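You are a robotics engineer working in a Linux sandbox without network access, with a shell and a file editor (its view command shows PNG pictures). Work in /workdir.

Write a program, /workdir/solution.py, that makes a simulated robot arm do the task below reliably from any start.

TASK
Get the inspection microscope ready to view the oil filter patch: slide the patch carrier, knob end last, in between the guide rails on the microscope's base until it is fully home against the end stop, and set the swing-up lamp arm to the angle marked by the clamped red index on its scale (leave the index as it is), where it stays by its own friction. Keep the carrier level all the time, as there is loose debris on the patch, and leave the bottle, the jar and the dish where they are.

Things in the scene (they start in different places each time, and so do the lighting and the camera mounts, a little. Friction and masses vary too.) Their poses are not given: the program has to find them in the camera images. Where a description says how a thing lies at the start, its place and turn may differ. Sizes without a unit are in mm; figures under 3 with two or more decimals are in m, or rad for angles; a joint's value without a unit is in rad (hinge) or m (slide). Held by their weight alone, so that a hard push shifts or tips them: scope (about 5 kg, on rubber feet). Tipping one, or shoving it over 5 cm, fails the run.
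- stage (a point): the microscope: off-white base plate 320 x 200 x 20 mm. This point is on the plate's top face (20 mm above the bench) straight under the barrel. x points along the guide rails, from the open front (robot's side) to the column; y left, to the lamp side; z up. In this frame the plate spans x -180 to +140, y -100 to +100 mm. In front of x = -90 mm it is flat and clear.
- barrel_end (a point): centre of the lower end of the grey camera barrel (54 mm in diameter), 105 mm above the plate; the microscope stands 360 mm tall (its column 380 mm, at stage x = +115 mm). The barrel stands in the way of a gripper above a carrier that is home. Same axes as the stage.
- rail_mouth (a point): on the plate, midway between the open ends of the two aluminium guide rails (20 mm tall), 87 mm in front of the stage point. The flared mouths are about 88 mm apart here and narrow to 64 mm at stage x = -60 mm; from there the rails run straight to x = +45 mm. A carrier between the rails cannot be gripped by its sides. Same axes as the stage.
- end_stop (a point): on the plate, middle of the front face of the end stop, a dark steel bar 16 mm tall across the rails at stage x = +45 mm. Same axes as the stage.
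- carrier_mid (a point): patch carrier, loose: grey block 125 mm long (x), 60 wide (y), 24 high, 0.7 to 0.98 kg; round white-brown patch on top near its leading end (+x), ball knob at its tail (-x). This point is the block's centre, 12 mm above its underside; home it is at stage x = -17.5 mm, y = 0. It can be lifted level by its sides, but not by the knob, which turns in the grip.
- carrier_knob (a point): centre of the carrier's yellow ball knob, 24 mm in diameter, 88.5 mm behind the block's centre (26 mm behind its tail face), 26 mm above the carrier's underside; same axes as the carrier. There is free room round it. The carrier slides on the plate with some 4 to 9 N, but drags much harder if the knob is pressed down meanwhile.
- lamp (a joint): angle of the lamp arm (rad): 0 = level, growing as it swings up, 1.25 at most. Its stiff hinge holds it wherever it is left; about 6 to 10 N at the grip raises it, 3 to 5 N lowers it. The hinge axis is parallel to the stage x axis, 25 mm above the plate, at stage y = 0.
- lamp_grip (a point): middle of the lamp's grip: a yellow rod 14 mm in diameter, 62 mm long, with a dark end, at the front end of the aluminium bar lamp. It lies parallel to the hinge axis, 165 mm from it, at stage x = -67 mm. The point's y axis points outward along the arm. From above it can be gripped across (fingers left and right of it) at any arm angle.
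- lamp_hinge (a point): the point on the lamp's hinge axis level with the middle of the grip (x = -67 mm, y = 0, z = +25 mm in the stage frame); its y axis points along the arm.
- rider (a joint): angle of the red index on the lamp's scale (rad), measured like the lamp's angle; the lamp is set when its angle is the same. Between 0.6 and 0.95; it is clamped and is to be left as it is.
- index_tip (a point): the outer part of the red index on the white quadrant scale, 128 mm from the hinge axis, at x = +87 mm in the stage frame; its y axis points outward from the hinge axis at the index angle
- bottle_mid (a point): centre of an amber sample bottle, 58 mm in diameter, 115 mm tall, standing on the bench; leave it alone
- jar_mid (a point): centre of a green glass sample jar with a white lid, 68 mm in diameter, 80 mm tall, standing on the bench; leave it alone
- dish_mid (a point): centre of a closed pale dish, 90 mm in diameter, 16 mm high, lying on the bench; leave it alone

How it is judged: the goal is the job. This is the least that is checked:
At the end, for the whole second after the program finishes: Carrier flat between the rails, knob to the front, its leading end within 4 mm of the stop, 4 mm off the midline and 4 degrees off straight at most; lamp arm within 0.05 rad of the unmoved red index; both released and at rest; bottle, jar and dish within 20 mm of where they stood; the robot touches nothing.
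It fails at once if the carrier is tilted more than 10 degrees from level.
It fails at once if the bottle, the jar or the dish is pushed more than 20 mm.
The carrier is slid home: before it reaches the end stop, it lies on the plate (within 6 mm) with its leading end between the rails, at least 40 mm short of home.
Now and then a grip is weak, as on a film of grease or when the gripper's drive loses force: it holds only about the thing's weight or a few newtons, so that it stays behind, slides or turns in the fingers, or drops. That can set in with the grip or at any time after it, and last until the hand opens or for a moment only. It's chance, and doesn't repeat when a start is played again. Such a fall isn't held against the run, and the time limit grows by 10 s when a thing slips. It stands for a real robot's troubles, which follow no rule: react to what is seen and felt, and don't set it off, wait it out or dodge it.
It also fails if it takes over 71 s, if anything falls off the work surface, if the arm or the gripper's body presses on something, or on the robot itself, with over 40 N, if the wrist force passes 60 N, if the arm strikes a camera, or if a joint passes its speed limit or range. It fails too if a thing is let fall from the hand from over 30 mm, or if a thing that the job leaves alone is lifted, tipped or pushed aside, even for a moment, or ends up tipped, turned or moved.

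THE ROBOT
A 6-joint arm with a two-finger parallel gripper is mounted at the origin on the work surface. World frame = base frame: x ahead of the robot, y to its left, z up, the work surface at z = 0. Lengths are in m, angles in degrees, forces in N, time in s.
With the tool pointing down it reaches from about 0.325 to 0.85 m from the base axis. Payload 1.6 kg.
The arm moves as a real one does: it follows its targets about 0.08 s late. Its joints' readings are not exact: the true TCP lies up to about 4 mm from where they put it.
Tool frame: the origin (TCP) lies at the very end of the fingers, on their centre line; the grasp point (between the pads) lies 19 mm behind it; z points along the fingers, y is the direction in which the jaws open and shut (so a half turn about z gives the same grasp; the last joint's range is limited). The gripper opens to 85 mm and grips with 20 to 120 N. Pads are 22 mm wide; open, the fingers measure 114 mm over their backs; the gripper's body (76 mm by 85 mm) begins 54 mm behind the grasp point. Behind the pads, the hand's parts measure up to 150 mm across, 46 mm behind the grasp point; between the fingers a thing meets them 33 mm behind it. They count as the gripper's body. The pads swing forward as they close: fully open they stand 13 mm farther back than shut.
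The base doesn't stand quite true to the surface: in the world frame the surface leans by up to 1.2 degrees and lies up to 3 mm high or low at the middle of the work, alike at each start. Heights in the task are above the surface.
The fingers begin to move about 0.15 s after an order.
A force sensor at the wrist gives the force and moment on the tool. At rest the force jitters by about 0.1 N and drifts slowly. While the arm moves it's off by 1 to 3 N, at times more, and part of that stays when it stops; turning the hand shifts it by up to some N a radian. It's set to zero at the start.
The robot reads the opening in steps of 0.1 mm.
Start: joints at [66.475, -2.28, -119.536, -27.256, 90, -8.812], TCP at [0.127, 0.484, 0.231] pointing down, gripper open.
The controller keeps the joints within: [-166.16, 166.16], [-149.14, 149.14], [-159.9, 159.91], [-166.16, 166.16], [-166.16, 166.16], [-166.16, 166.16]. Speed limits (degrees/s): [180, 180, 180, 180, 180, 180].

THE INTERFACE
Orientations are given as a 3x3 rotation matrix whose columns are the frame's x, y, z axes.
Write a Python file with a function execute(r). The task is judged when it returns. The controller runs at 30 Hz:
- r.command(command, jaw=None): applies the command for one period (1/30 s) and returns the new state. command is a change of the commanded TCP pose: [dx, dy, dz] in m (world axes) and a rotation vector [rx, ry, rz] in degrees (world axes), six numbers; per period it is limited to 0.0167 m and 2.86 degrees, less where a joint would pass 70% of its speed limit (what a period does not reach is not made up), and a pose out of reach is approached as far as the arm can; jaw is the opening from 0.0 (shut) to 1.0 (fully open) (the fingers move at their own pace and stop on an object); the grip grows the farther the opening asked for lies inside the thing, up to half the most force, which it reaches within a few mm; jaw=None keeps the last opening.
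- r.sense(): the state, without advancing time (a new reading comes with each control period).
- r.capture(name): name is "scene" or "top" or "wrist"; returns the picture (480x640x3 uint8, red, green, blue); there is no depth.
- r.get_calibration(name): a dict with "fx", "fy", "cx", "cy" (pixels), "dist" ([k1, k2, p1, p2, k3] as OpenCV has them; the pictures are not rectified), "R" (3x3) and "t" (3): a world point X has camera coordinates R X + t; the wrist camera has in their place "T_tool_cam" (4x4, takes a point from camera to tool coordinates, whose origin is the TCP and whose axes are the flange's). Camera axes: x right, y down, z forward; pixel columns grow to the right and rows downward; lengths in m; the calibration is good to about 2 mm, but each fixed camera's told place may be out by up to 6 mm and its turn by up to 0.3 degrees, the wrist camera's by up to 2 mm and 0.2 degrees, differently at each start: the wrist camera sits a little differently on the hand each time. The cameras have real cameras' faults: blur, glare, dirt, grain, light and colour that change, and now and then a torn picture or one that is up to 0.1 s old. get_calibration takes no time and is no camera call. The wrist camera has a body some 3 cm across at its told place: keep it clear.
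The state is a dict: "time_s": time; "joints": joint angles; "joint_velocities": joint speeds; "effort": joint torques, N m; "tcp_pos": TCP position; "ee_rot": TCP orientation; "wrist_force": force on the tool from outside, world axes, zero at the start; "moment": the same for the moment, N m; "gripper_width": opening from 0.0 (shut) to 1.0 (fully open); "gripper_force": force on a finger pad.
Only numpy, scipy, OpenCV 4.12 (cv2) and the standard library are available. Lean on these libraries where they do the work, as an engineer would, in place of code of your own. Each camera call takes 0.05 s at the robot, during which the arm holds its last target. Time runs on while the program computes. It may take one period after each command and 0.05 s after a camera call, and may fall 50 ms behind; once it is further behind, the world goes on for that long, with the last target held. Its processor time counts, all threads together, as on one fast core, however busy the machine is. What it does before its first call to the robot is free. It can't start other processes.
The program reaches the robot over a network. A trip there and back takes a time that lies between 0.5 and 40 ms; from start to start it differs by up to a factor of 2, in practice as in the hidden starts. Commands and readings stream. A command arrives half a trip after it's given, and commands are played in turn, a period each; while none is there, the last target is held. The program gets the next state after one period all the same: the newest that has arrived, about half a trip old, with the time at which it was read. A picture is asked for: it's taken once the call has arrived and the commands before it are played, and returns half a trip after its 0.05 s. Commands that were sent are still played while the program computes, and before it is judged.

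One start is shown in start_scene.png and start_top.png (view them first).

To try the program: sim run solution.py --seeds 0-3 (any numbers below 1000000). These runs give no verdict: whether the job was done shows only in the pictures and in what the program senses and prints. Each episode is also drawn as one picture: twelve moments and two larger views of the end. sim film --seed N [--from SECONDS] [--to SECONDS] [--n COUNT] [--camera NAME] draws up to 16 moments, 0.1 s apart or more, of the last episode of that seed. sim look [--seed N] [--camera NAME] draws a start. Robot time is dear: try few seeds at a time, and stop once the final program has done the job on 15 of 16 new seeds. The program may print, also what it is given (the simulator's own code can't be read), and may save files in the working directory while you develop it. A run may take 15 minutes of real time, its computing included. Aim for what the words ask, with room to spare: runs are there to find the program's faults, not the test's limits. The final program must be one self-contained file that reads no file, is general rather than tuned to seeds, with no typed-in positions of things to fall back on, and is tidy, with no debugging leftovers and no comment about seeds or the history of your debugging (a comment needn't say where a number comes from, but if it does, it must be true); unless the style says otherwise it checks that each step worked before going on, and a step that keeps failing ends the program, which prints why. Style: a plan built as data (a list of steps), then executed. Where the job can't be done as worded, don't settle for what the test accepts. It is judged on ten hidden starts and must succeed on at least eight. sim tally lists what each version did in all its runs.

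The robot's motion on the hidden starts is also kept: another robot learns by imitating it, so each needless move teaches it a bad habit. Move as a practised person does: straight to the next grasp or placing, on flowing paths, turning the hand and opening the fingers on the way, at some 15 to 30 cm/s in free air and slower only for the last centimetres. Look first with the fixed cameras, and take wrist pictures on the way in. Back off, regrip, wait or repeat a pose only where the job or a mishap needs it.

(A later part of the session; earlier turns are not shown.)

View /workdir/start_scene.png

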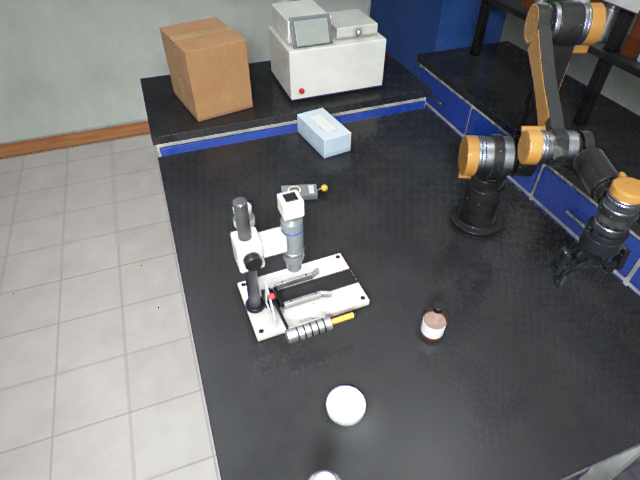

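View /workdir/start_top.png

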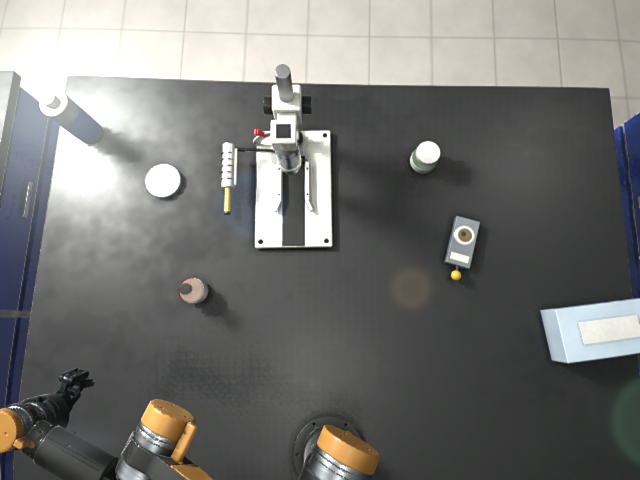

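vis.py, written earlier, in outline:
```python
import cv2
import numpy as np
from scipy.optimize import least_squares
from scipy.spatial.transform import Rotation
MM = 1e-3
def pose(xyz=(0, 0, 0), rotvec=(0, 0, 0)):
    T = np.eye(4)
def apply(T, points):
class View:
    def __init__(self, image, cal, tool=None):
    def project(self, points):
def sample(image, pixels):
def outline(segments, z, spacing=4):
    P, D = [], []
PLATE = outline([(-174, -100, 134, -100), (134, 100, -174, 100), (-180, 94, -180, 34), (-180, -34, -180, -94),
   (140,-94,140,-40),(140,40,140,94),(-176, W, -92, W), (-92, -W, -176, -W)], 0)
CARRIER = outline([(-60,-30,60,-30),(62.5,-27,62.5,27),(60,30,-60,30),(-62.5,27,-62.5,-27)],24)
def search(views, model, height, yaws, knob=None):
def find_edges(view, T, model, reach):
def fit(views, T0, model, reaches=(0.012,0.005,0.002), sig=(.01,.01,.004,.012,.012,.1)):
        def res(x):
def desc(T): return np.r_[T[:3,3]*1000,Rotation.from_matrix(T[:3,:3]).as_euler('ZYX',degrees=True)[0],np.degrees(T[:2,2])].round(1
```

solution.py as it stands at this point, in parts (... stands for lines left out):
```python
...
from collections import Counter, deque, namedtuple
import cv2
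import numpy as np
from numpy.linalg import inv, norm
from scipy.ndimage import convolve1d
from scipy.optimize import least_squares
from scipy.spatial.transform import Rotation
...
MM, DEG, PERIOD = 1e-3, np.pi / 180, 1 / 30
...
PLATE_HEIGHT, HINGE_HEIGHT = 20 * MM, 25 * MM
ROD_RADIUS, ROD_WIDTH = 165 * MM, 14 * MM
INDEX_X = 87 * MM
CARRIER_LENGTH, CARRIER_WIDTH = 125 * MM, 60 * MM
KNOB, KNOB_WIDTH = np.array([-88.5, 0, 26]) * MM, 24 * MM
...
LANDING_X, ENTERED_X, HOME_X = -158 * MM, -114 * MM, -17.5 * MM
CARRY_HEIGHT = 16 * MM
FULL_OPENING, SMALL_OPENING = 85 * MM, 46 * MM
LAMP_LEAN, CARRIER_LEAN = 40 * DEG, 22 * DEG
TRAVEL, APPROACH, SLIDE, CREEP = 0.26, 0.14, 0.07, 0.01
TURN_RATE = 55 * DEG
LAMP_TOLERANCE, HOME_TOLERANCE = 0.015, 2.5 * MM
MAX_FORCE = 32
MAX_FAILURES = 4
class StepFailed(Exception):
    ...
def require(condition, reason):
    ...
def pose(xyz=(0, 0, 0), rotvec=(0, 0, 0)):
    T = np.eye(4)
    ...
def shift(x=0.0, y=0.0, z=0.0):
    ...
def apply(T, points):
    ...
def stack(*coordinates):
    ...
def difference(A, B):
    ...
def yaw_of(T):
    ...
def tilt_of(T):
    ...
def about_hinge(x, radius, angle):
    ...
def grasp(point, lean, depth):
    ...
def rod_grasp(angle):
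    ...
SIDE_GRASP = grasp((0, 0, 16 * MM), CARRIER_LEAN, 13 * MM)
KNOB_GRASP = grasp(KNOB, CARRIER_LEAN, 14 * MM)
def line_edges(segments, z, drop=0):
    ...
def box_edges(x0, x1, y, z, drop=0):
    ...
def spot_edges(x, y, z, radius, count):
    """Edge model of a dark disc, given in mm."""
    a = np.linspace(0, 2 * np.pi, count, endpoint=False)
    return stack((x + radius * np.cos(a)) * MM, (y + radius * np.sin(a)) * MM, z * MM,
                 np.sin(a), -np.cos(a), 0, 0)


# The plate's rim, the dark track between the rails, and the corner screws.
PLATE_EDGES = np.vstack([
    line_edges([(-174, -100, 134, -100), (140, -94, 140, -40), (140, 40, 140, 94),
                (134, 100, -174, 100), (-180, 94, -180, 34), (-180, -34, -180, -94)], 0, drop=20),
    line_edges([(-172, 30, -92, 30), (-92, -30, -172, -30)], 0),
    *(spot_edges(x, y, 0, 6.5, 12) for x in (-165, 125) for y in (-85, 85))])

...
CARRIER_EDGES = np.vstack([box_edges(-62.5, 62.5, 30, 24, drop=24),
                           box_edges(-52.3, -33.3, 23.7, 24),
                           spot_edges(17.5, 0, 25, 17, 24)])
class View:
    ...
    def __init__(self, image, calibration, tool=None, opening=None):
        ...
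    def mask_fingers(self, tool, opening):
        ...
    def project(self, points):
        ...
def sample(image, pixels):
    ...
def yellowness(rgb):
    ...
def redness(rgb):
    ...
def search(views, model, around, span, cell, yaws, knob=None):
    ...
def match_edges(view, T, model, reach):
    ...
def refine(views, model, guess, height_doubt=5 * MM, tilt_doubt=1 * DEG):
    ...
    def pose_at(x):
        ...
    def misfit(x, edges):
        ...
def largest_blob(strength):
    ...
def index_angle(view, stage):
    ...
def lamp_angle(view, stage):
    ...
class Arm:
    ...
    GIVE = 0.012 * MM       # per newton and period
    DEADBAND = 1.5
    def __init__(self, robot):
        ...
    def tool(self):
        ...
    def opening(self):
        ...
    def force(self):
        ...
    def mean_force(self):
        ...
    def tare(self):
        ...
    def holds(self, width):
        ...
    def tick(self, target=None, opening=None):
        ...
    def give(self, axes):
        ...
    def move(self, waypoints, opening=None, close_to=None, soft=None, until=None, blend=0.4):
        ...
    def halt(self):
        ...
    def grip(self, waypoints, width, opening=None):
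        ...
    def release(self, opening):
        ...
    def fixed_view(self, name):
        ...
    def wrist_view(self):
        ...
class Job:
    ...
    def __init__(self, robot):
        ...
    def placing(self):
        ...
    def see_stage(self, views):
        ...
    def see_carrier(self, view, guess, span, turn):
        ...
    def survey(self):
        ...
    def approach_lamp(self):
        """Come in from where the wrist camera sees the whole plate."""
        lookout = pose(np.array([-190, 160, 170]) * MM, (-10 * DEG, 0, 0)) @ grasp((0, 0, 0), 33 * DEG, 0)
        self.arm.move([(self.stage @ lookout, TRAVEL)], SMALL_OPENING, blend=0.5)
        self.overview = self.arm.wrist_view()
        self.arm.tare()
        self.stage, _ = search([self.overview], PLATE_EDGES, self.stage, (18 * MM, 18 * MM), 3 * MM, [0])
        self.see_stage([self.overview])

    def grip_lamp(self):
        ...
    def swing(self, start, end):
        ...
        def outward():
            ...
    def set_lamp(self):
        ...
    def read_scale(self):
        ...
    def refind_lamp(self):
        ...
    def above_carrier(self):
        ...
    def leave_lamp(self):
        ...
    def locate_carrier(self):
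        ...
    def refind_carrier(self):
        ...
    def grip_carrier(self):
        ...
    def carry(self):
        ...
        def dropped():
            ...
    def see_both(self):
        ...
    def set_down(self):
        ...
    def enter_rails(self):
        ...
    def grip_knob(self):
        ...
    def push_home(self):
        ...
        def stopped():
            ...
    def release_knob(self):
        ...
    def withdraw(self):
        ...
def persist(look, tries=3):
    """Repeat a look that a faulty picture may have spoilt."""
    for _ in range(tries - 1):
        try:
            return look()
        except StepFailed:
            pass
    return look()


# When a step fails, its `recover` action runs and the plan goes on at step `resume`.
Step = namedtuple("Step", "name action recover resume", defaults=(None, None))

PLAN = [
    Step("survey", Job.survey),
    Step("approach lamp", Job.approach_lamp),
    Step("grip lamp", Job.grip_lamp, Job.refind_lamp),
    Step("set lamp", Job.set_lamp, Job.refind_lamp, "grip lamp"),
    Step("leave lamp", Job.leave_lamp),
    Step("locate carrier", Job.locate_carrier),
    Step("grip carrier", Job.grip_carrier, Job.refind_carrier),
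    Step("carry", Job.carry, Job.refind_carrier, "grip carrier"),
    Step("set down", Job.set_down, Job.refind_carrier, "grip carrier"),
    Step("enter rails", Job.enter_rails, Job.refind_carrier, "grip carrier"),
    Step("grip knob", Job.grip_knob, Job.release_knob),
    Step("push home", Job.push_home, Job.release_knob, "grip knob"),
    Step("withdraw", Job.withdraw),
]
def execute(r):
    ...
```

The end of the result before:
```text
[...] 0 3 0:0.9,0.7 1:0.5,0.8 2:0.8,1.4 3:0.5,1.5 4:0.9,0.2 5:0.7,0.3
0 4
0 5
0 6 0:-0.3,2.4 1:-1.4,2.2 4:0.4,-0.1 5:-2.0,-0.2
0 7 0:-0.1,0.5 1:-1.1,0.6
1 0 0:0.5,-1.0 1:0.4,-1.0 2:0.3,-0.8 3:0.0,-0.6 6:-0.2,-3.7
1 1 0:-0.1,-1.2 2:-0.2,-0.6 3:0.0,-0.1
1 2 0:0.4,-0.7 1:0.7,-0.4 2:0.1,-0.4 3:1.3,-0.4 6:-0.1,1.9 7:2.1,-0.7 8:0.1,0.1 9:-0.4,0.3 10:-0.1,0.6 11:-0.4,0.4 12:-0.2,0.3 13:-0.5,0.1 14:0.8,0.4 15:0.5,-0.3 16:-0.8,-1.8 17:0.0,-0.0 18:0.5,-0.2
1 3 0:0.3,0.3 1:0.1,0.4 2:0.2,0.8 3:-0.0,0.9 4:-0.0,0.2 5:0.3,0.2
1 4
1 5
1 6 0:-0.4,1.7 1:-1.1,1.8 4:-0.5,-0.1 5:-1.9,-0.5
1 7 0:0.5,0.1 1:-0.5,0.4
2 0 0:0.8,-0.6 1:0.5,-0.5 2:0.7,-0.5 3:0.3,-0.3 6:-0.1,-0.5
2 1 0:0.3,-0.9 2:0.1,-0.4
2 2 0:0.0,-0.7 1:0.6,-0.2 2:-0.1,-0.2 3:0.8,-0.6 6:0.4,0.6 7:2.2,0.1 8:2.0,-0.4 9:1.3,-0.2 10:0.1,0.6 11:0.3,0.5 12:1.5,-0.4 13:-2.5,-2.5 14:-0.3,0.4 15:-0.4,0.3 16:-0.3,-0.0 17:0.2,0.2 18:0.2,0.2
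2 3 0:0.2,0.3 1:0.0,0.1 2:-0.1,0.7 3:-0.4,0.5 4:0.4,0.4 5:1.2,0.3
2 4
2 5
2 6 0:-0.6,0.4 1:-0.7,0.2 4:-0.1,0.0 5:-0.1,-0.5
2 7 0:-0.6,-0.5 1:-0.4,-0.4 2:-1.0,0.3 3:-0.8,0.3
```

```bash
cd /workdir; sed -i 's/20.3) for/21) for/; s/cy,0.3/cy,1.5/g' t5.py; cat >> t5.py <<'E'
GT=[S0[n]@pose(*r.x[9+6*n:15+6*n].reshape(2,3)*MM) for n in range(3)]
def model(z,w,rail=8):
    return np.vstack([
    line_edges([(-174, -100, 134, -100), (140, -94, 140, -40), (140, 40, 140, 94),
                (134, 100, -174, 100), (-180, 94, -180, 34), (-180, -34, -180, -94)], z, drop=20+z),
    line_edges([(-172, w, -92, w), (-92, -w, -172, -w)], 0),
    *(spot_edges(x, y, 1.5, 6.5, 12) for x in (-165, 125) for y in (-85, 85)),
    *(spot_edges(x, y, 21, 2.5, rail) for x in (-45, 25) for y in (-37, 37))])
VV=[]
for n,f in enumerate(sorted(glob.glob('d/ex*'))):
    S,K,cal,P,L=pickle.load(open(f,'rb'))
    VV.append([View(im,cal['wrist'],T,w*MM) for (im,T),w in zip(P,[47,47,14,85,85,85,60,24])]+[S]);print('GT idx',index_angle(VV[n][2],GT[n]))
for z in (0,-2,-3,-4):
  for w in (29.5,30):
    M=model(z,w);print(z,w)
    for ii in [[0],[3],[0,2],[6]]:
        o=[]
        for n,V in enumerate(VV):
            v=[V[i] for i in ii];S1,_=search(v[:1],M,V[-1],(.018,.018),.003,[0]);F,q=refine(v,M,S1)
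            o.append(np.r_[desc(F)-desc(GT[n]),100*(index_angle(V[2],F)-index_angle(V[2],GT[n]))].round(1))
        print('  ',ii,*o)
E
python3 t5.py | grep -v ':'
```

```text
[669.2 -32.9  18.9 -10.8  -0.7   0.2]
[627.5  61.   17.   -9.3  -0.7   0.1]
[678.8  68.3  19.   10.5  -0.8   0.5]
[ -44.2    25.99   37.42   87.13  103.71  102.1   125.1    85.49 -165.1 ]
[668.8 -33.3  19.2 -10.9  -0.7   0.1]
[627.1  61.   17.1  -9.5  -0.7   0.1]
[678.1  68.1  19.6  10.4  -0.8   0.5]
0 4
0 5
1 4
1 5
2 4
2 5
GT idx 0.837858682634731
GT idx 0.9093216885007283
GT idx 0.795137931034483
0 29.5
   [0] [ 0.6  1.1  0.5  0.2 -0.1 -0.3  0. ] [-0.3  1.2  0.8  0.3  0.  -0.3  0.2] [-0.7  1.7  1.6  0.2  0.1 -0.7 -0.9]
   [3] [-0.2  1.2  3.  -0.1 -0.2 -1.1 -3. ] [-0.2  0.6  2.5  0.1 -0.3 -1.  -2.9] [ 0.   0.3  1.4 -0.2  0.5 -1.  -3.1]
   [0, 2] [ 0.5  0.8  0.4  0.2 -0.2 -0.3 -0.2] [ 0.1  0.6  0.4  0.2 -0.1 -0.2 -0. ] [-0.3  1.   0.9  0.1  0.  -0.6 -1. ]
   [6] [-0.2 -0.4  2.3 -0.1 -0.3 -0.4 -2.4] [ 0.2 -0.5  1.5  0.  -0.2 -0.1 -1.3] [ 0.4 -0.3  0.7 -0.1  0.1 -0.2 -1.4]
0 30
   [0] [ 0.9  0.6 -0.4  0.2 -0.1 -0.3  0. ] [ 0.   0.8  0.1  0.4 -0.1 -0.4  0.1] [-0.4  1.4  0.8  0.3  0.1 -0.8 -0.8]
   [3] [ 0.   1.1  2.6 -0.1 -0.2 -1.1 -3.1] [-0.1  0.4  2.   0.1 -0.3 -1.1 -2.9] [ 0.3  0.2  0.8 -0.1  0.4 -1.  -2.9]
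   [0, 2] [ 0.7  0.5 -0.2  0.2 -0.3 -0.4 -0.2] [ 0.2  0.4  0.   0.3 -0.2 -0.3 -0.1] [-0.1  0.8  0.4  0.2 -0.1 -0.7 -0.9]
   [6] [-0.1 -0.5  1.6 -0.1 -0.2 -0.5 -2.4] [ 0.3 -0.6  0.8  0.  -0.2 -0.1 -1.1] [ 0.4 -0.4  0.  -0.1  0.1 -0.2 -1.1]
-2 29.5
   [0] [-0.2  1.9  2.3  0.1 -0.2  0.1  0.3] [-0.8  1.6  2.1  0.3 -0.2  0.1  0.6] [-1.5  2.1  3.2  0.2 -0.1 -0.4 -0.7]
   [3] [-0.2  1.2  3.3 -0.1 -0.1 -0.4 -1.8] [-0.3  0.6  2.8  0.  -0.2 -0.3 -1.6] [ 0.   0.2  1.5 -0.2  0.3 -0.2 -1.7]
   [0, 2] [ 0.2  0.9  1.6  0.  -0.4  0.  -0.4] [-0.1  0.9  1.5  0.2 -0.3  0.2  0.3] [-0.7  1.4  2.   0.1 -0.2 -0.3 -0.7]
   [6] [-0.2 -0.2  3.8 -0.1 -0.4 -0.1 -2.6] [ 0.1 -0.3  2.9  0.  -0.2  0.2 -1.5] [ 0.1 -0.2  2.1 -0.1  0.   0.  -1.5]
-2 30
   [0] [ 0.3  1.3  1.3  0.1 -0.3  0.1  0.3] [-0.4  1.1  1.4  0.3 -0.2  0.1  0.5] [-1.   1.8  2.4  0.2 -0.2 -0.5 -0.7]
   [3] [ 0.   1.1  2.9 -0.1 -0.1 -0.4 -1.8] [-0.1  0.4  2.3  0.  -0.2 -0.4 -1.7] [ 0.3  0.2  1.  -0.2  0.3 -0.3 -1.6]
   [0, 2] [ 0.4  0.6  1.   0.  -0.5  0.  -0.4] [ 0.   0.7  1.   0.2 -0.4  0.2  0.4] [-0.5  1.2  1.6  0.1 -0.3 -0.4 -0.7]
   [6] [-0.1 -0.3  3.3 -0.1 -0.3 -0.1 -2.4] [ 0.2 -0.4  2.4  0.  -0.2  0.2 -1.3] [ 0.2 -0.3  1.6 -0.1  0.   0.  -1.3]
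-3 29.5
   [0] [-0.6  2.4  3.3  0.1 -0.2  0.3  0.5] [-1.   1.9  2.9  0.2 -0.2  0.4  0.9] [-1.9  2.4  4.1  0.2 -0.2 -0.3 -0.6]
   [3] [-0.4  1.2  3.6 -0.2  0.   0.  -1.3] [-0.3  0.6  2.9  0.  -0.1  0.  -1. ] [-0.1  0.1  1.6 -0.3  0.3  0.2 -1. ]
   [0, 2] [ 0.   1.3  2.4  0.  -0.4  0.2 -0.3] [-0.2  1.1  2.1  0.2 -0.3  0.4  0.6] [-0.9  1.6  2.6  0.1 -0.3 -0.2 -0.4]
   [6] [-0.2 -0.1  4.4 -0.1 -0.4  0.  -2.6] [ 0.  -0.3  3.6  0.  -0.3  0.3 -1.5] [ 0.  -0.1  2.8 -0.1 -0.1  0.2 -1.5]
-3 30
   [0] [-0.1  1.8  2.4  0.1 -0.3  0.2  0.4] [-0.7  1.4  2.1  0.3 -0.3  0.3  0.9] [-1.4  2.1  3.3  0.2 -0.3 -0.3 -0.5]
   [3] [-0.1  1.1  3.1 -0.2 -0.1 -0.1 -1.3] [-0.1  0.4  2.5  0.  -0.1  0.  -1.1] [ 0.2  0.1  1.1 -0.2  0.3  0.1 -1.1]
   [0, 2] [ 0.2  1.   1.8  0.  -0.5  0.1 -0.3] [-0.1  0.9  1.7  0.2 -0.3  0.3  0.6] [-0.7  1.4  2.2  0.2 -0.4 -0.2 -0.4]
   [6] [-0.1 -0.2  4.  -0.1 -0.4  0.  -2.5] [ 0.1 -0.3  3.1  0.  -0.2  0.3 -1.4] [ 0.1 -0.2  2.3 -0.1 -0.1  0.1 -1.4]
-4 29.5
   [0] [-1.1  3.   4.5  0.1 -0.3  0.4  0.7] [-1.6  2.4  4.2  0.2 -0.4  0.4  0.6] [-1.8  2.5  4.8  0.1 -0.3 -0.2 -0.9]
   [3] [-0.5  1.3  3.8 -0.2  0.1  0.2 -0.8] [-0.4  0.6  3.2  0.   0.   0.3 -0.5] [-0.2  0.1  1.8 -0.3  0.3  0.5 -0.4]
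   [0, 2] [-0.2  1.8  3.4  0.  -0.5  0.4  0. ] [-0.4  1.4  3.   0.1 -0.3  0.5  0.5] [-1.   2.   3.7  0.1 -0.3  0.  -0.7]
   [6] [-0.3 -0.1  5.1 -0.1 -0.4  0.1 -2.8] [-0.1 -0.2  4.3  0.  -0.3  0.4 -1.6] [-0.1 -0.1  3.5 -0.1 -0.1  0.3 -1.6]
-4 30
   [0] [-0.2  1.9  2.7  0.1 -0.3  0.6  0.9] [-1.3  2.   3.5  0.2 -0.4  0.4  0.6] [-1.5  2.2  4.1  0.1 -0.4 -0.2 -0.7]
   [3] [-0.3  1.1  3.4 -0.2  0.   0.2 -0.9] [-0.2  0.4  2.7  0.  -0.1  0.3 -0.6] [ 0.2  0.   1.2 -0.3  0.3  0.5 -0.5]
   [0, 2] [ 0.   1.4  2.7  0.  -0.5  0.3 -0.1] [-0.3  1.2  2.6  0.1 -0.4  0.4  0.4] [-0.8  1.7  3.1  0.1 -0.4 -0.1 -0.6]
   [6] [-0.1 -0.2  4.6 -0.1 -0.3  0.1 -2.7] [ 0.1 -0.3  3.7  0.  -0.2  0.4 -1.5] [ 0.1 -0.1  2.9 -0.1 -0.1  0.2 -1.5]
```

```bash
cd /workdir; python3 - <<'E'
s=open('solution.py').read()
s=s.replace("(-180, -34, -180, -94)], 0, drop=20)","(-180, -34, -180, -94)], -1, drop=19)")
s=s.replace("*(spot_edges(x, y, 0, 6.5, 12) for x in (-165, 125) for y in (-85, 85))])","*(spot_edges(x, y, 1.5, 6.5, 12) for x in (-165, 125) for y in (-85, 85)),\n    *(spot_edges(x, y, 21, 2.5, 8) for x in (-44.5, 25.5) for y in (-37, 37))])")
s=s.replace("and the corner screws.","and the screws of corners and rails.")
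s=s.replace("pose(np.array([-190, 160, 170]) * MM, (-10 * DEG, 0, 0)) @ grasp((0, 0, 0), 33 * DEG, 0)","grasp(np.array([-165, 160, 200]) * MM, LAMP_LEAN + 2 * DEG, 0)")
s=s.replace("""        self.see_stage([self.overview])
""","""        self.see_stage([self.overview])
        self.index = index_angle(self.overview, self.stage) or self.index
""")
open('solution.py','w').write(s)
E
cat > dev_tail.py <<'E'

import pickle,os,time
np.set_printoptions(suppress=True,linewidth=200,precision=2)
def desc(T): return np.r_[T[:3,3]*1000,np.degrees(yaw_of(T)),np.degrees(T[:2,2])].round(1)
LOG=[];PICS=[];CUR=[''];JOB=[];FITS=[]
class Rec:
    def __init__(s,r):s.r=r
    def sense(s):return s.r.sense()
    def get_calibration(s,n):return s.r.get_calibration(n)
    def command(s,c,j=None):
        j=FAULT(j)
        st=s.r.command(c,j);LOG.append((CUR[0],np.array(c),j,st));return st
    def capture(s,n):
        im=s.r.capture(n);PICS.append((CUR[0],n,im,s.r.sense(),s.r.get_calibration(n)));return im
def FAULT(j): return j
def AFTER(j): pass
_refine=refine
def refine(*a,**k):
    r=_refine(*a,**k);FITS.append(round(float(r[1]),2));return r
def wrap(name,f):
    if f is None: return None
    def g(j):
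        JOB[:]=[j];old=CUR[0];CUR[0]=name;n=len(LOG)
        try:f(j)
        finally:
            F=np.array([l[3]['wrist_force'] for l in LOG[n:]]+[np.zeros(3)])
            if j.lamp is not None: print(f"{j.arm.state['time_s']:5.2f} {name:14s} F{norm(F,axis=1).max():4.0f} w{j.arm.opening*1000:4.1f}",*((f"L{j.lamp:.3f} I{j.index:.3f} S",desc(j.stage)) if 'lamp' in name or name in('survey','read') else ('P',desc(j.placing))),desc(j.stage) if name=='both' else '',FITS)
            FITS.clear();CUR[0]=old
    return g
Job.read_scale=wrap('read',Job.read_scale);Job.see_both=wrap('both',Job.see_both)
PLAN=[Step(s.name,wrap(s.name,s.action),wrap('R '+s.name,s.recover),s.resume) for s in PLAN]
_execute=execute
def execute(r):
    try:_execute(Rec(r));CUR[0]='after';AFTER(JOB[0])
    finally:
        j=JOB[0];f='/workdir/d/run_%d.pk'%os.getpid();pickle.dump((LOG,PICS,j.stage,j.carrier),open(f,'wb'));print('FILE',f,'j3min',min(l[3]['joints'][2] for l in LOG).round(1))
E
cat > go.sh <<'E'
cat solution.py dev_tail.py $2 > dev.py; sim run dev.py --seeds $1 > last.log
python3 - <<'P'
import re,os
for b in re.split(r'(?=seed \d+:)',open('last.log').read()):
    m=re.match(r'seed (\d+):.*FILE (\S+)',b,re.S)
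    if m: os.rename(m[2],f'd/r{m[1]}.pk')
P
cat last.log
E
cat > show.py <<'E'
import pickle,sys,cv2,numpy as np
np.set_printoptions(suppress=True,linewidth=200,precision=1,floatmode='fixed')
L,P,S,K=pickle.load(open(f'd/r{sys.argv[1]}.pk','rb'))
ims=[cv2.putText(p[2][...,::-1].copy(),p[0],(5,20),0,.7,(0,255,0),2) for p in P if p[1]=='wrist'][:12]
while len(ims)%3: ims.append(ims[0]*0)
cv2.imwrite('z.png',np.vstack([np.hstack(ims[i:i+3]) for i in range(0,len(ims),3)]))
for i,(n,c,j,s) in enumerate(L):
    if n in sys.argv[3:] and i%int(sys.argv[2])==0: print(f"{s['time_s']:.2f}",n[:8],(s['tcp_pos']-S[:3,3])@S[:3,:3]*1000,s['wrist_force']@S[:3,:3],f"{s['gripper_width']*85:.1f} {s['gripper_force']:.0f}")
E
bash go.sh 0; python3 show.py 0 2 'set lamp' 'set down' 'enter rails' 'grip knob' 'push home'
```

View /workdir/z.png

```text
seed 0: ran (21.04 s, 0.47 s of it while the program computed)
  peaks (forces smoothed over 0.04 s; joint_speed as a share of its limit): {'wrist_N': 14.9, 'joint_speed': 0.29}
  printed:
     0.00 survey         F   0 w85.0 L0.074 I0.915 S [661.6 -30.3  20.7 -11.2   0.1   0.1]  [0.64, 0.75, 0.73, 0.62]
     3.15 approach lamp  F   3 w46.0 L0.074 I0.832 S [669.  -32.2  19.8 -10.8  -1.1  -0. ]  [0.56]
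     4.75 grip lamp      F   9 w12.3 L0.074 I0.832 S [669.  -32.2  19.8 -10.8  -1.1  -0. ]  []
     6.50 read           F  12 w12.0 L0.790 I0.856 S [668.9 -33.   19.2 -10.7  -1.5  -0.1]  [0.46]
     7.08 read           F  12 w12.0 L0.878 I0.884 S [668.8 -33.2  18.9 -10.8  -1.5   0.1]  [0.43]
     7.08 set lamp       F  15 w12.0 L0.878 I0.884 S [668.8 -33.2  18.9 -10.8  -1.5   0.1]  []
     9.68 leave lamp     F  13 w85.0 L0.878 I0.884 S [668.8 -33.2  18.9 -10.8  -1.5   0.1]  []
     9.85 locate carrier F   2 w85.0 P [ -70.3 -284.6  -13.5   28.1    1.    -0.2]  [0.96]
    10.98 grip carrier   F  11 w58.2 P [ -70.3 -284.6  -13.5   28.1    1.    -0.2]  []
    13.02 carry          F  11 w58.2 P [-158.8    0.4   14.5    0.2    0.1   -0.2]  []
    13.20 both           F   8 w58.2 P [-159.    -0.8   12.     1.1   -0.4   -1.2] [668.3 -34.6  21.9 -10.9  -1.    0.3] [0.83, 0.74, 0.79, 0.79]
    13.87 set down       F   9 w58.2 P [-149.6    0.5    1.7    0.     0.     0. ]  []
    14.94 enter rails    F   9 w75.9 P [-113.     2.    -0.5   -0.4   -2.7   -3.4]  [0.58, 0.58, 0.78]
    16.38 grip knob      F   8 w20.8 P [-113.     2.    -0.5   -0.4   -2.7   -3.4]  []
    18.98 push home      F  16 w46.0 P [-16.2   1.1  -1.2   0.1  -1.6  -3.4]  [0.79, 0.8, 0.79]
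    19.72 withdraw       F   2 w46.0 P [-16.2   1.1  -1.2   0.1  -1.6  -3.4]  []
    Done: lamp at 0.878 rad, index at 0.884 rad, carrier -1.3 mm from the stop.
    FILE /workdir/d/run_12709.pk j3min -145.0
seed 0 drawn, picture: /workdir/pics/film_20_0.png
1 run
4.78 set lamp [-64.0 168.1  21.5] [ 1.2 -0.8  0.9] 12.3 59
4.85 set lamp [-64.0 168.1  21.5] [ 0.8 -0.2  1.1] 12.3 59
4.92 set lamp [-63.9 168.1  21.6] [1.2 0.0 1.2] 12.3 59
4.98 set lamp [-64.2 167.9  21.7] [10.3  4.1 -8.0] 12.3 58
5.05 set lamp [-64.6 167.5  24.1] [ 9.3  3.2 -8.9] 12.3 58
5.12 set lamp [-64.8 167.0  29.0] [  8.4   3.6 -10.3] 12.3 58
5.18 set lamp [-65.0 166.1  34.8] [  7.9   4.2 -11.6] 12.3 59
5.25 set lamp [-64.9 165.0  41.5] [  8.7   3.1 -10.3] 12.3 58
5.32 set lamp [-64.9 163.6  48.1] [ 8.3  4.5 -9.8] 12.3 58
5.38 set lamp [-64.9 162.0  54.6] [ 8.0  5.9 -8.5] 12.3 58
5.45 set lamp [-64.9 160.1  60.9] [ 7.9  6.5 -8.7] 12.3 59
5.52 set lamp [-64.9 158.0  67.3] [ 8.7  5.8 -8.9] 12.3 58
5.58 set lamp [-64.9 155.7  73.6] [ 7.9  6.7 -8.1] 12.2 58
5.65 set lamp [-64.9 153.1  79.8] [ 7.0  7.3 -6.9] 12.2 58
5.72 set lamp [-64.9 150.3  85.8] [ 7.4  8.0 -6.1] 12.2 58
5.78 set lamp [-64.9 147.3  91.7] [ 7.7  9.9 -5.2] 12.2 58
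5.85 set lamp [-64.9 144.1  97.6] [ 8.7  9.3 -7.3] 12.2 58
5.92 set lamp [-64.8 140.6 103.4] [ 8.3  9.8 -5.8] 12.2 58
5.98 set lamp [-64.8 136.9 109.0] [ 7.3 10.6 -4.6] 12.2 58
6.05 set lamp [-64.7 133.0 114.4] [ 6.1 10.8 -3.5] 12.2 58
6.12 set lamp [-64.7 129.0 119.7] [ 5.0 11.1 -2.3] 12.2 58
6.18 set lamp [-64.6 125.2 124.3] [ 4.4 11.7 -0.6] 12.2 58
6.25 set lamp [-64.6 122.1 127.7] [ 5.0 11.1 -2.5] 12.2 58
6.32 set lamp [-64.6 120.2 129.8] [ 2.9 10.3 -0.6] 12.0 58
6.53 set lamp [-64.6 119.4 130.7] [ 4.9 10.9 -1.5] 12.0 58
6.60 set lamp [-64.6 119.4 130.7] [ 5.2 10.8 -1.9] 12.0 58
6.67 set lamp [-64.6 119.1 131.0] [ 6.1 10.9 -2.4] 12.0 58
6.73 set lamp [-64.6 118.1 132.0] [ 6.8 11.0 -2.8] 12.0 58
6.80 set lamp [-64.7 116.1 133.9] [ 7.1 11.1 -3.7] 12.0 58
6.87 set lamp [-64.6 113.8 136.3] [ 4.9 10.3 -1.8] 12.0 58
6.93 set lamp [-64.6 112.3 137.7] [ 5.2 10.3 -2.4] 12.0 58
13.30 set down [-152.7   -0.1   14.9] [ 1.1 -1.5 -8.4] 58.2 66
13.37 set down [-152.5    0.4   15.0] [ 0.8 -1.3 -8.3] 58.2 66
13.43 set down [-151.5    0.7   15.2] [ 0.1 -1.4 -7.5] 58.2 66
13.50 set down [-149.2    0.9   14.2] [ 0.8 -1.4 -7.4] 58.2 66
13.57 set down [-146.5    1.5   11.3] [ 1.1 -1.4 -8.3] 58.2 66
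13.63 set down [-144.4    2.0    8.5] [ 1.6 -1.3 -8.7] 58.2 66
13.70 set down [-143.4    2.3    6.7] [ 1.7 -1.2 -8.5] 58.2 66
13.77 set down [-143.4    2.3    5.3] [ 1.3 -1.3 -7.8] 58.2 66
13.83 set down [-143.5    2.3    4.3] [-0.6 -1.8 -3.9] 58.2 67
13.90 enter ra [-143.2    2.4    4.3] [-0.7 -1.9 -3.3] 58.2 67
13.97 enter ra [-143.1    2.4    4.3] [-0.9 -2.4 -2.6] 58.2 67
14.03 enter ra [-142.3    2.7    4.3] [-2.2 -1.4 -1.0] 58.2 67
14.10 enter ra [-139.7    2.9    4.3] [-2.4 -1.3 -0.6] 58.2 67
14.17 enter ra [-135.6    3.0    4.3] [-1.1 -1.1 -2.0] 58.2 67
14.23 enter ra [-131.0    3.3    4.3] [-0.8 -1.5 -3.3] 58.2 67
14.30 enter ra [-126.4    3.4    4.3] [-0.4 -1.0 -3.7] 58.2 67
14.37 enter ra [-121.7    3.4    4.3] [-0.5 -1.3 -4.0] 58.2 67
14.43 enter ra [-117.0    3.3    4.3] [-0.1 -1.3 -4.9] 58.2 67
14.50 enter ra [-112.6    3.2    4.3] [ 1.0 -0.9 -5.8] 58.2 66
14.57 enter ra [-109.3    2.9    4.4] [ 1.8 -1.6 -7.5] 58.2 66
14.63 enter ra [-107.9    2.8    4.5] [ 1.6 -1.6 -8.3] 58.2 66
14.70 enter ra [-107.5    2.8    4.6] [ 1.3 -1.4 -8.1] 58.2 66
14.77 enter ra [-107.5    2.8    4.6] [ 1.2 -1.2 -8.2] 58.2 66
14.83 enter ra [-106.8    2.7    5.3] [ 1.3 -1.4  0.4] 65.2 0
14.97 grip kno [-106.5    2.7    5.4] [ 1.3 -1.3  0.5] 76.0 0
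15.04 grip kno [-106.5    2.8    5.5] [ 1.1 -1.4  0.3] 76.0 0
15.11 grip kno [-106.4    2.8    6.0] [ 1.9 -1.1  0.8] 76.0 0
15.18 grip kno [-108.7    2.8    6.4] [ 2.0 -1.0  0.9] 76.0 0
15.24 grip kno [-114.1    2.8    6.3] [ 2.2 -0.8  0.2] 76.0 0
15.31 grip kno [-121.8    2.7    6.4] [ 1.2 -1.3  0.2] 76.0 0
15.38 grip kno [-130.7    2.5    6.5] [ 1.9 -1.6  0.7] 76.0 0
15.44 grip kno [-140.0    2.4    6.7] [ 1.6 -1.3  0.8] 76.0 0
15.51 grip kno [-149.3    2.3    7.0] [ 1.5 -1.5  0.6] 76.0 0
15.57 grip kno [-158.6    2.1    7.3] [ 1.3 -1.8  0.9] 76.0 0
15.64 grip kno [-168.0    1.5    7.5] [ 2.1 -1.5  0.5] 76.0 0
15.71 grip kno [-177.2    1.2    7.8] [ 1.7 -1.2  1.1] 76.0 0
15.78 grip kno [-185.5    1.1    7.9] [ 1.0 -1.1  0.4] 76.0 0
15.84 grip kno [-191.7    1.0    8.0] [ 0.8 -1.1  0.5] 76.0 0
15.91 grip kno [-195.2    1.0    8.0] [ 0.9 -0.9  0.3] 76.0 0
15.97 grip kno [-196.6    1.2    8.0] [ 1.0 -1.0  0.5] 69.1 0
16.04 grip kno [-197.0    1.3    7.9] [ 1.4 -1.4  0.6] 59.7 0
16.11 grip kno [-197.2    1.4    7.8] [ 1.3 -1.3  0.5] 49.8 0
16.18 grip kno [-197.4    1.5    7.7] [ 1.3 -1.3  0.7] 39.5 0
16.24 grip kno [-197.5    2.7    7.8] [0.5 2.1 3.0] 29.3 1
16.31 grip kno [-197.7    3.6    8.1] [-2.9 -1.9  6.8] 20.9 58
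16.38 grip kno [-197.7    3.5    8.1] [-1.5 -1.9  6.4] 20.8 58
16.44 push hom [-197.7    3.5    8.1] [-1.7 -1.5  6.6] 20.8 58
16.51 push hom [-197.7    3.5    8.1] [-2.3 -1.4  7.9] 20.8 58
16.57 push hom [-196.8    3.8    8.0] [-8.0 -1.0 13.4] 20.8 59
16.64 push hom [-193.5    3.8    8.0] [-6.8 -1.2 12.7] 20.8 59
16.71 push hom [-189.2    3.9    8.0] [-5.8 -0.9 10.7] 20.8 59
16.77 push hom [-184.7    3.9    8.0] [-5.3 -1.2  9.2] 20.8 59
16.84 push hom [-180.1    3.9    8.0] [-4.3 -1.0  8.0] 20.8 59
16.91 push hom [-175.5    3.9    8.1] [-4.0 -1.2  7.1] 20.8 59
16.98 push hom [-170.9    3.9    8.0] [-4.3 -1.3  6.6] 20.8 58
17.04 push hom [-166.3    3.9    8.0] [-4.0 -1.6  6.5] 20.8 58
17.11 push hom [-161.7    3.9    8.0] [-3.8 -1.1  6.3] 20.8 58
17.18 push hom [-157.0    3.8    8.0] [-3.8 -1.0  5.4] 20.8 58
17.24 push hom [-152.3    3.7    8.0] [-3.1 -1.2  4.3] 20.8 58
17.31 push hom [-147.3    3.5    8.1] [-2.9 -1.0  2.1] 20.8 58
17.38 push hom [-142.4    3.0    8.1] [-1.7 -1.2 -0.1] 20.8 59
17.44 push hom [-137.6    2.7    8.1] [-1.5 -1.0 -1.7] 20.8 59
17.51 push hom [-132.8    2.4    8.1] [-1.1 -0.7 -2.6] 20.8 59
17.57 push hom [-127.9    2.3    8.3] [-1.4  0.0 -2.8] 20.8 59
17.64 push hom [-123.1    2.3    8.5] [-0.8  0.4 -2.8] 20.8 59
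17.71 push hom [-118.3    2.2    8.6] [-1.8  0.1 -2.6] 20.8 59
17.77 push hom [-113.6    2.2    8.8] [-1.1  0.7 -2.7] 20.8 59
17.84 push hom [-109.7    2.2    9.0] [-0.6  1.1 -2.5] 20.8 59
17.91 push hom [-107.4    2.2    9.0] [-1.0  1.3 -2.8] 20.8 59
17.98 push hom [-106.4    2.2    9.0] [-1.6  1.4 -2.3] 20.8 59
18.04 push hom [-105.7    2.2    8.9] [-1.5  1.4 -2.5] 20.8 59
18.11 push hom [-105.0    2.1    9.0] [-1.6  1.6 -2.6] 20.8 59
18.18 push hom [-104.3    2.1    9.0] [-1.7  1.6 -2.8] 20.8 59
18.24 push hom [-103.5    2.1    9.1] [-1.9  1.4 -2.9] 20.8 59
18.31 push hom [-102.8    2.1    9.1] [-1.7  1.5 -2.4] 20.8 59
18.38 push hom [-102.1    2.1    9.1] [-1.8  1.9 -2.4] 20.8 59
18.44 push hom [-101.6    2.1    9.0] [-6.9  1.9 -1.4] 20.8 59
18.51 push hom [-101.7    2.2    8.5] [-12.0   1.8  -0.4] 20.8 59
18.57 push hom [-101.7    2.1    8.4] [-7.2  1.9 -1.3] 20.8 59
18.64 push hom [-101.7    2.1    8.6] [-5.2  2.0 -2.5] 20.8 59
18.71 push hom [-101.5    2.0    8.8] [ 0.6  0.9 -2.3] 23.2 1
18.77 push hom [-101.0    0.2    9.5] [ 1.3 -1.0  0.9] 32.9 0
18.84 push hom [-100.9   -0.8    9.6] [ 1.0 -1.3  0.5] 42.6 0
18.91 push hom [-101.0   -0.6    9.3] [ 1.6 -1.8  0.6] 46.0 0
```

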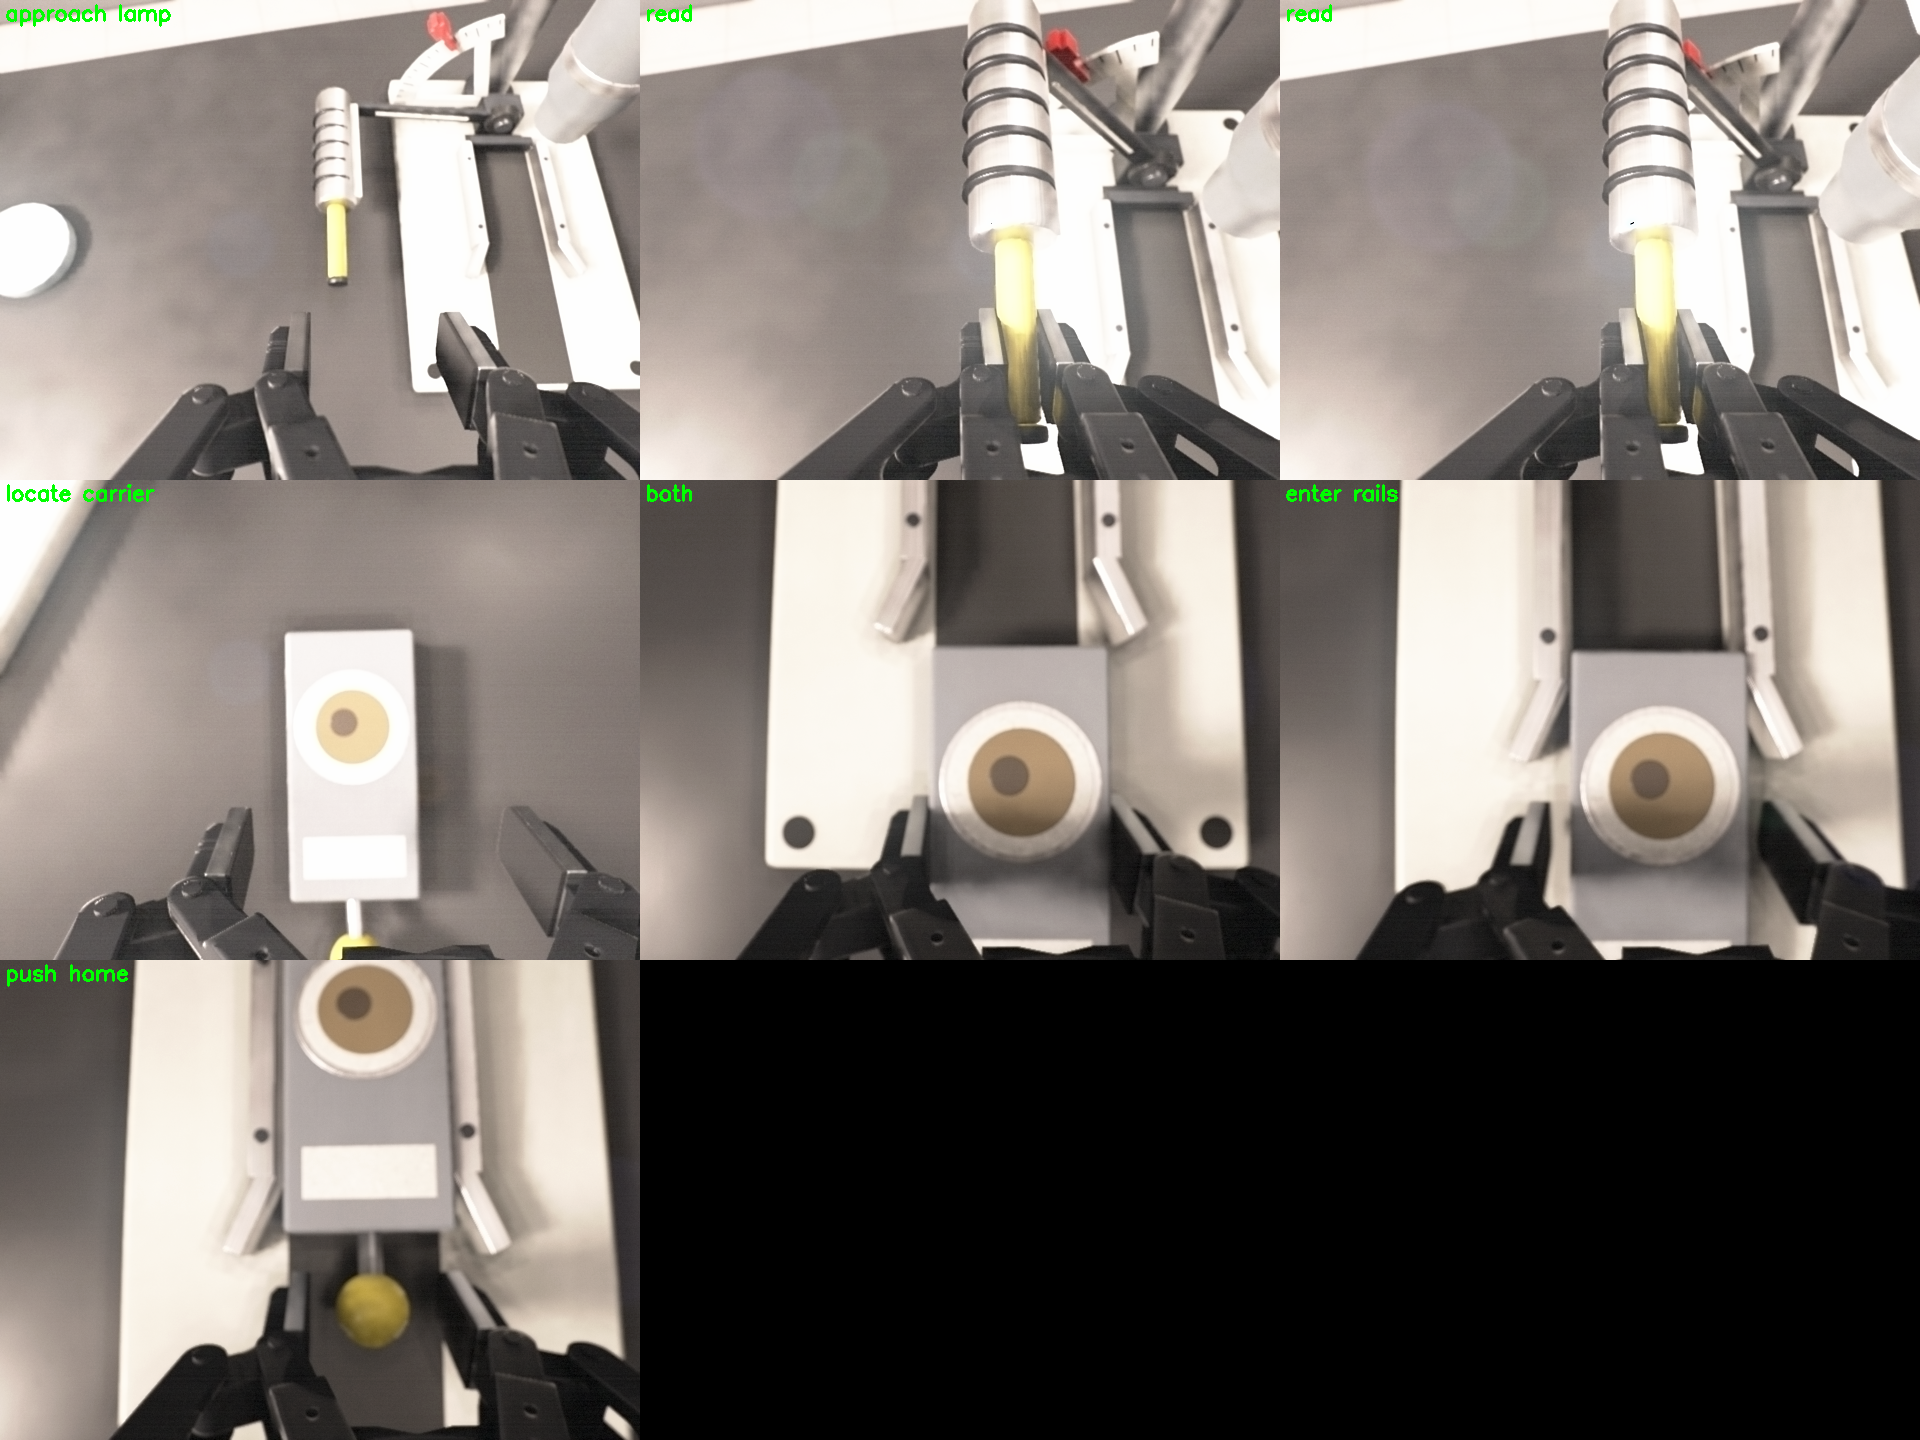

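```bash
cd /workdir; python3 show.py 0 2 'grip carrier' | tail -9;python3 show.py 0 2 'grip lamp' | tail -8; python3 show.py 0 3 'carry'; cat > t6.py <<'E'
from solution import *
import pickle,glob
from vis import desc
np.set_printoptions(suppress=True,linewidth=200,precision=2)
def tool(s):
    T=pose(s['tcp_pos']);T[:3,:3]=s['ee_rot'];return T
def view(p): return View(p[2],p[4],tool(p[3]),p[3]['gripper_width']*.085)
if __name__=='__main__':
  L,P,S,K=pickle.load(open('d/r0.pk','rb'))
  a=[l[3] for l in L if l[0]=='grip carrier'][:3];b=[l[3] for l in L if l[0]=='set down'][:3];c=[l[3] for l in L if l[0]=='grip knob'][:3]
  for x in (a,b,c):print([np.mean([s[k]@s['ee_rot'] for s in x],0)*m for k,m in(('wrist_force',1),('moment',1000))])
  W={p[0]:p for p in P}
  G={'locate carrier':S@pose((-.0703,-.2846,-.015),(0,0,28.1*DEG)),'both':S@shift(-.159,0,.013),'enter rails':S@shift(-.113,.001),'push home':S@shift(-.0175)}
  for zr,zp,xp,rp in [(24,25,17.5,17),(23.5,26,17.5,17),(23.5,27,17.5,17),(23.5,28,17.5,16.5),(23.5,27,17.5,16.5)]:
    M=np.vstack([box_edges(-62.5, 62.5, 30, zr, drop=24),box_edges(-52.3, -33.3, 23.7, 24),spot_edges(xp, 0, zp, rp, 24)]);print(zr,zp,xp,rp)
    for n,g in G.items():
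        v=view(W[n])
        for _ in range(3):g,q=refine([v],M,g,.02,8*DEG)
        print('  ',n,desc(inv(S)@g),round(q,2))
E
python3 t6.py
```

```text
10.42 grip car [ -70.7 -284.3    4.6] [ 1.0 -0.5  0.7] 85.0 0
10.48 grip car [ -68.9 -283.1   -2.1] [ 1.5 -0.7  0.5] 85.0 0
10.55 grip car [ -67.3 -282.0   -7.9] [ 1.4 -0.6  0.5] 85.0 0
10.62 grip car [ -66.0 -281.1  -12.2] [ 1.4 -0.8  0.2] 85.0 0
10.68 grip car [ -65.2 -280.6  -14.7] [ 1.5 -0.5  0.5] 85.0 0
10.75 grip car [ -64.8 -280.4  -15.4] [ 0.9 -0.7  0.5] 78.4 0
10.82 grip car [ -64.5 -280.4  -15.4] [ 1.0 -0.7  0.6] 69.5 0
10.88 grip car [ -64.1 -279.6  -15.1] [-4.0  7.1  7.5] 59.9 3
10.95 grip car [ -63.6 -280.0  -14.5] [-0.6 -0.2  4.1] 58.2 66
4.25 grip lam [-71.6 166.8  33.5] [ 1.5 -1.6  0.9] 46.0 0
4.32 grip lam [-67.8 166.8  27.2] [ 1.4 -1.2  0.4] 46.0 0
4.38 grip lam [-65.4 166.9  23.3] [ 1.0 -1.2  0.3] 46.0 0
4.45 grip lam [-64.2 166.9  21.7] [ 1.4 -1.1  0.4] 43.6 0
4.52 grip lam [-63.9 167.0  21.4] [ 1.2 -1.3  0.8] 34.0 0
4.58 grip lam [-63.8 167.1  21.4] [ 1.3 -1.2  1.0] 24.1 0
4.65 grip lam [-63.9 167.7  21.4] [2.2 8.2 1.2] 14.2 5
4.72 grip lam [-64.0 168.0  21.6] [ 3.3 -1.1  0.3] 12.3 59
11.08 carry [ -63.6 -280.0  -14.5] [-0.3  0.1  5.2] 58.2 66
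11.18 carry [ -64.0 -280.1  -14.4] [ 3.9  0.1 -3.4] 58.2 65
11.28 carry [ -66.3 -279.6  -11.2] [  0.3  -0.4 -10.7] 58.2 66
11.38 carry [ -66.5 -279.6    1.0] [ 1.9 -2.5 -7.4] 58.2 66
11.48 carry [ -70.2 -271.9    9.8] [ 1.9 -2.6 -7.7] 58.2 66
11.58 carry [ -78.3 -255.7   12.3] [ 1.2 -1.5 -7.9] 58.2 66
11.68 carry [ -88.1 -236.0   12.5] [ 1.1 -1.6 -8.0] 58.2 66
11.78 carry [ -97.3 -216.5   14.0] [ 1.8 -1.7 -7.7] 58.2 66
11.88 carry [-107.0 -196.8   14.2] [ 1.0 -1.8 -8.7] 58.2 66
11.98 carry [-116.8 -177.1   14.3] [ 1.7 -1.2 -8.0] 58.2 66
12.08 carry [-126.6 -157.4   14.3] [ 1.6 -1.0 -8.5] 58.2 66
12.18 carry [-136.4 -137.8   14.4] [ 1.6 -1.2 -7.8] 58.2 66
12.28 carry [-146.0 -118.1   14.4] [ 1.0 -1.0 -8.5] 58.2 66
12.38 carry [-153.6  -98.6   14.3] [-0.0 -0.7 -8.6] 58.2 66
12.48 carry [-156.6  -80.0   14.4] [ 0.1 -0.6 -7.9] 58.2 66
12.58 carry [-157.1  -61.9   14.6] [ 0.8 -1.0 -8.8] 58.2 66
12.68 carry [-155.9  -44.0   15.0] [ 1.1 -1.8 -8.3] 58.2 66
12.78 carry [-155.1  -26.2   14.6] [ 0.7 -1.1 -7.9] 58.2 66
12.88 carry [-154.6   -9.4   14.0] [ 1.1 -1.0 -8.1] 58.2 66
12.98 carry [-154.1    0.4   14.0] [ 1.4 -0.5 -8.0] 58.2 66
[array([ 0.89,  1.12, -0.31]), array([ -38.6 , -221.43,    9.35])]
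[array([-2.25,  1.41,  8.06]), array([ -69.14, -832.33,   22.53])]
[array([1.3 , 1.3 , 0.07]), array([ -39.28, -218.49,   17.35])]
24 25 17.5 17
   locate carrier [ -69.4 -283.   -18.9   28.3    0.4   -1.1] 0.96
   both [-158.7    0.    11.7    0.9   -1.3   -3.2] 0.79
   enter rails [-112.9    1.9   -0.6   -0.3   -3.    -3.5] 0.76
   push home [-16.5   1.2  -1.    0.1  -1.   -3.7] 0.79
23.5 26 17.5 17
   locate carrier [ -69.4 -283.   -18.6   28.3    0.5   -1.2] 0.99
   both [-158.7   -0.2   11.5    0.7   -1.2   -2.2] 0.79
   enter rails [-113.2    1.7   -0.6   -0.6   -2.2   -2.2] 0.79
   push home [-16.6   0.7  -1.5   0.1  -0.7  -2.5] 0.79
23.5 27 17.5 17
   locate carrier [ -69.4 -282.9  -18.7   28.3    0.5   -1.3] 0.99
   both [-158.6   -0.3   10.9    0.5   -1.2   -1.6] 0.79
   enter rails [-113.3    1.5   -0.8   -0.8   -1.7   -1.6] 0.8
   push home [-16.6   0.5  -2.2   0.1  -0.4  -1.7] 0.73
23.5 28 17.5 16.5
   locate carrier [ -69.3 -283.   -17.9   28.3   -0.    -0.8] 0.97
   both [-159.1   -0.3   12.7    0.3    0.3   -0.8] 0.79
   enter rails [-113.4    1.8    0.4   -1.1   -1.    -1. ] 0.8
   push home [-16.4   0.1  -2.5   0.1  -0.6  -0.7] 0.72
23.5 27 17.5 16.5
   locate carrier [ -69.3 -283.   -17.8   28.3   -0.    -0.8] 0.96
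   both [-159.1   -0.2   13.2    0.4    0.3   -1.3] 0.78
   enter rails [-113.2    1.7    0.4   -0.8   -1.6   -1.4] 0.8
   push home [-16.5   0.4  -1.7   0.2  -0.8  -1.2] 0.72
```

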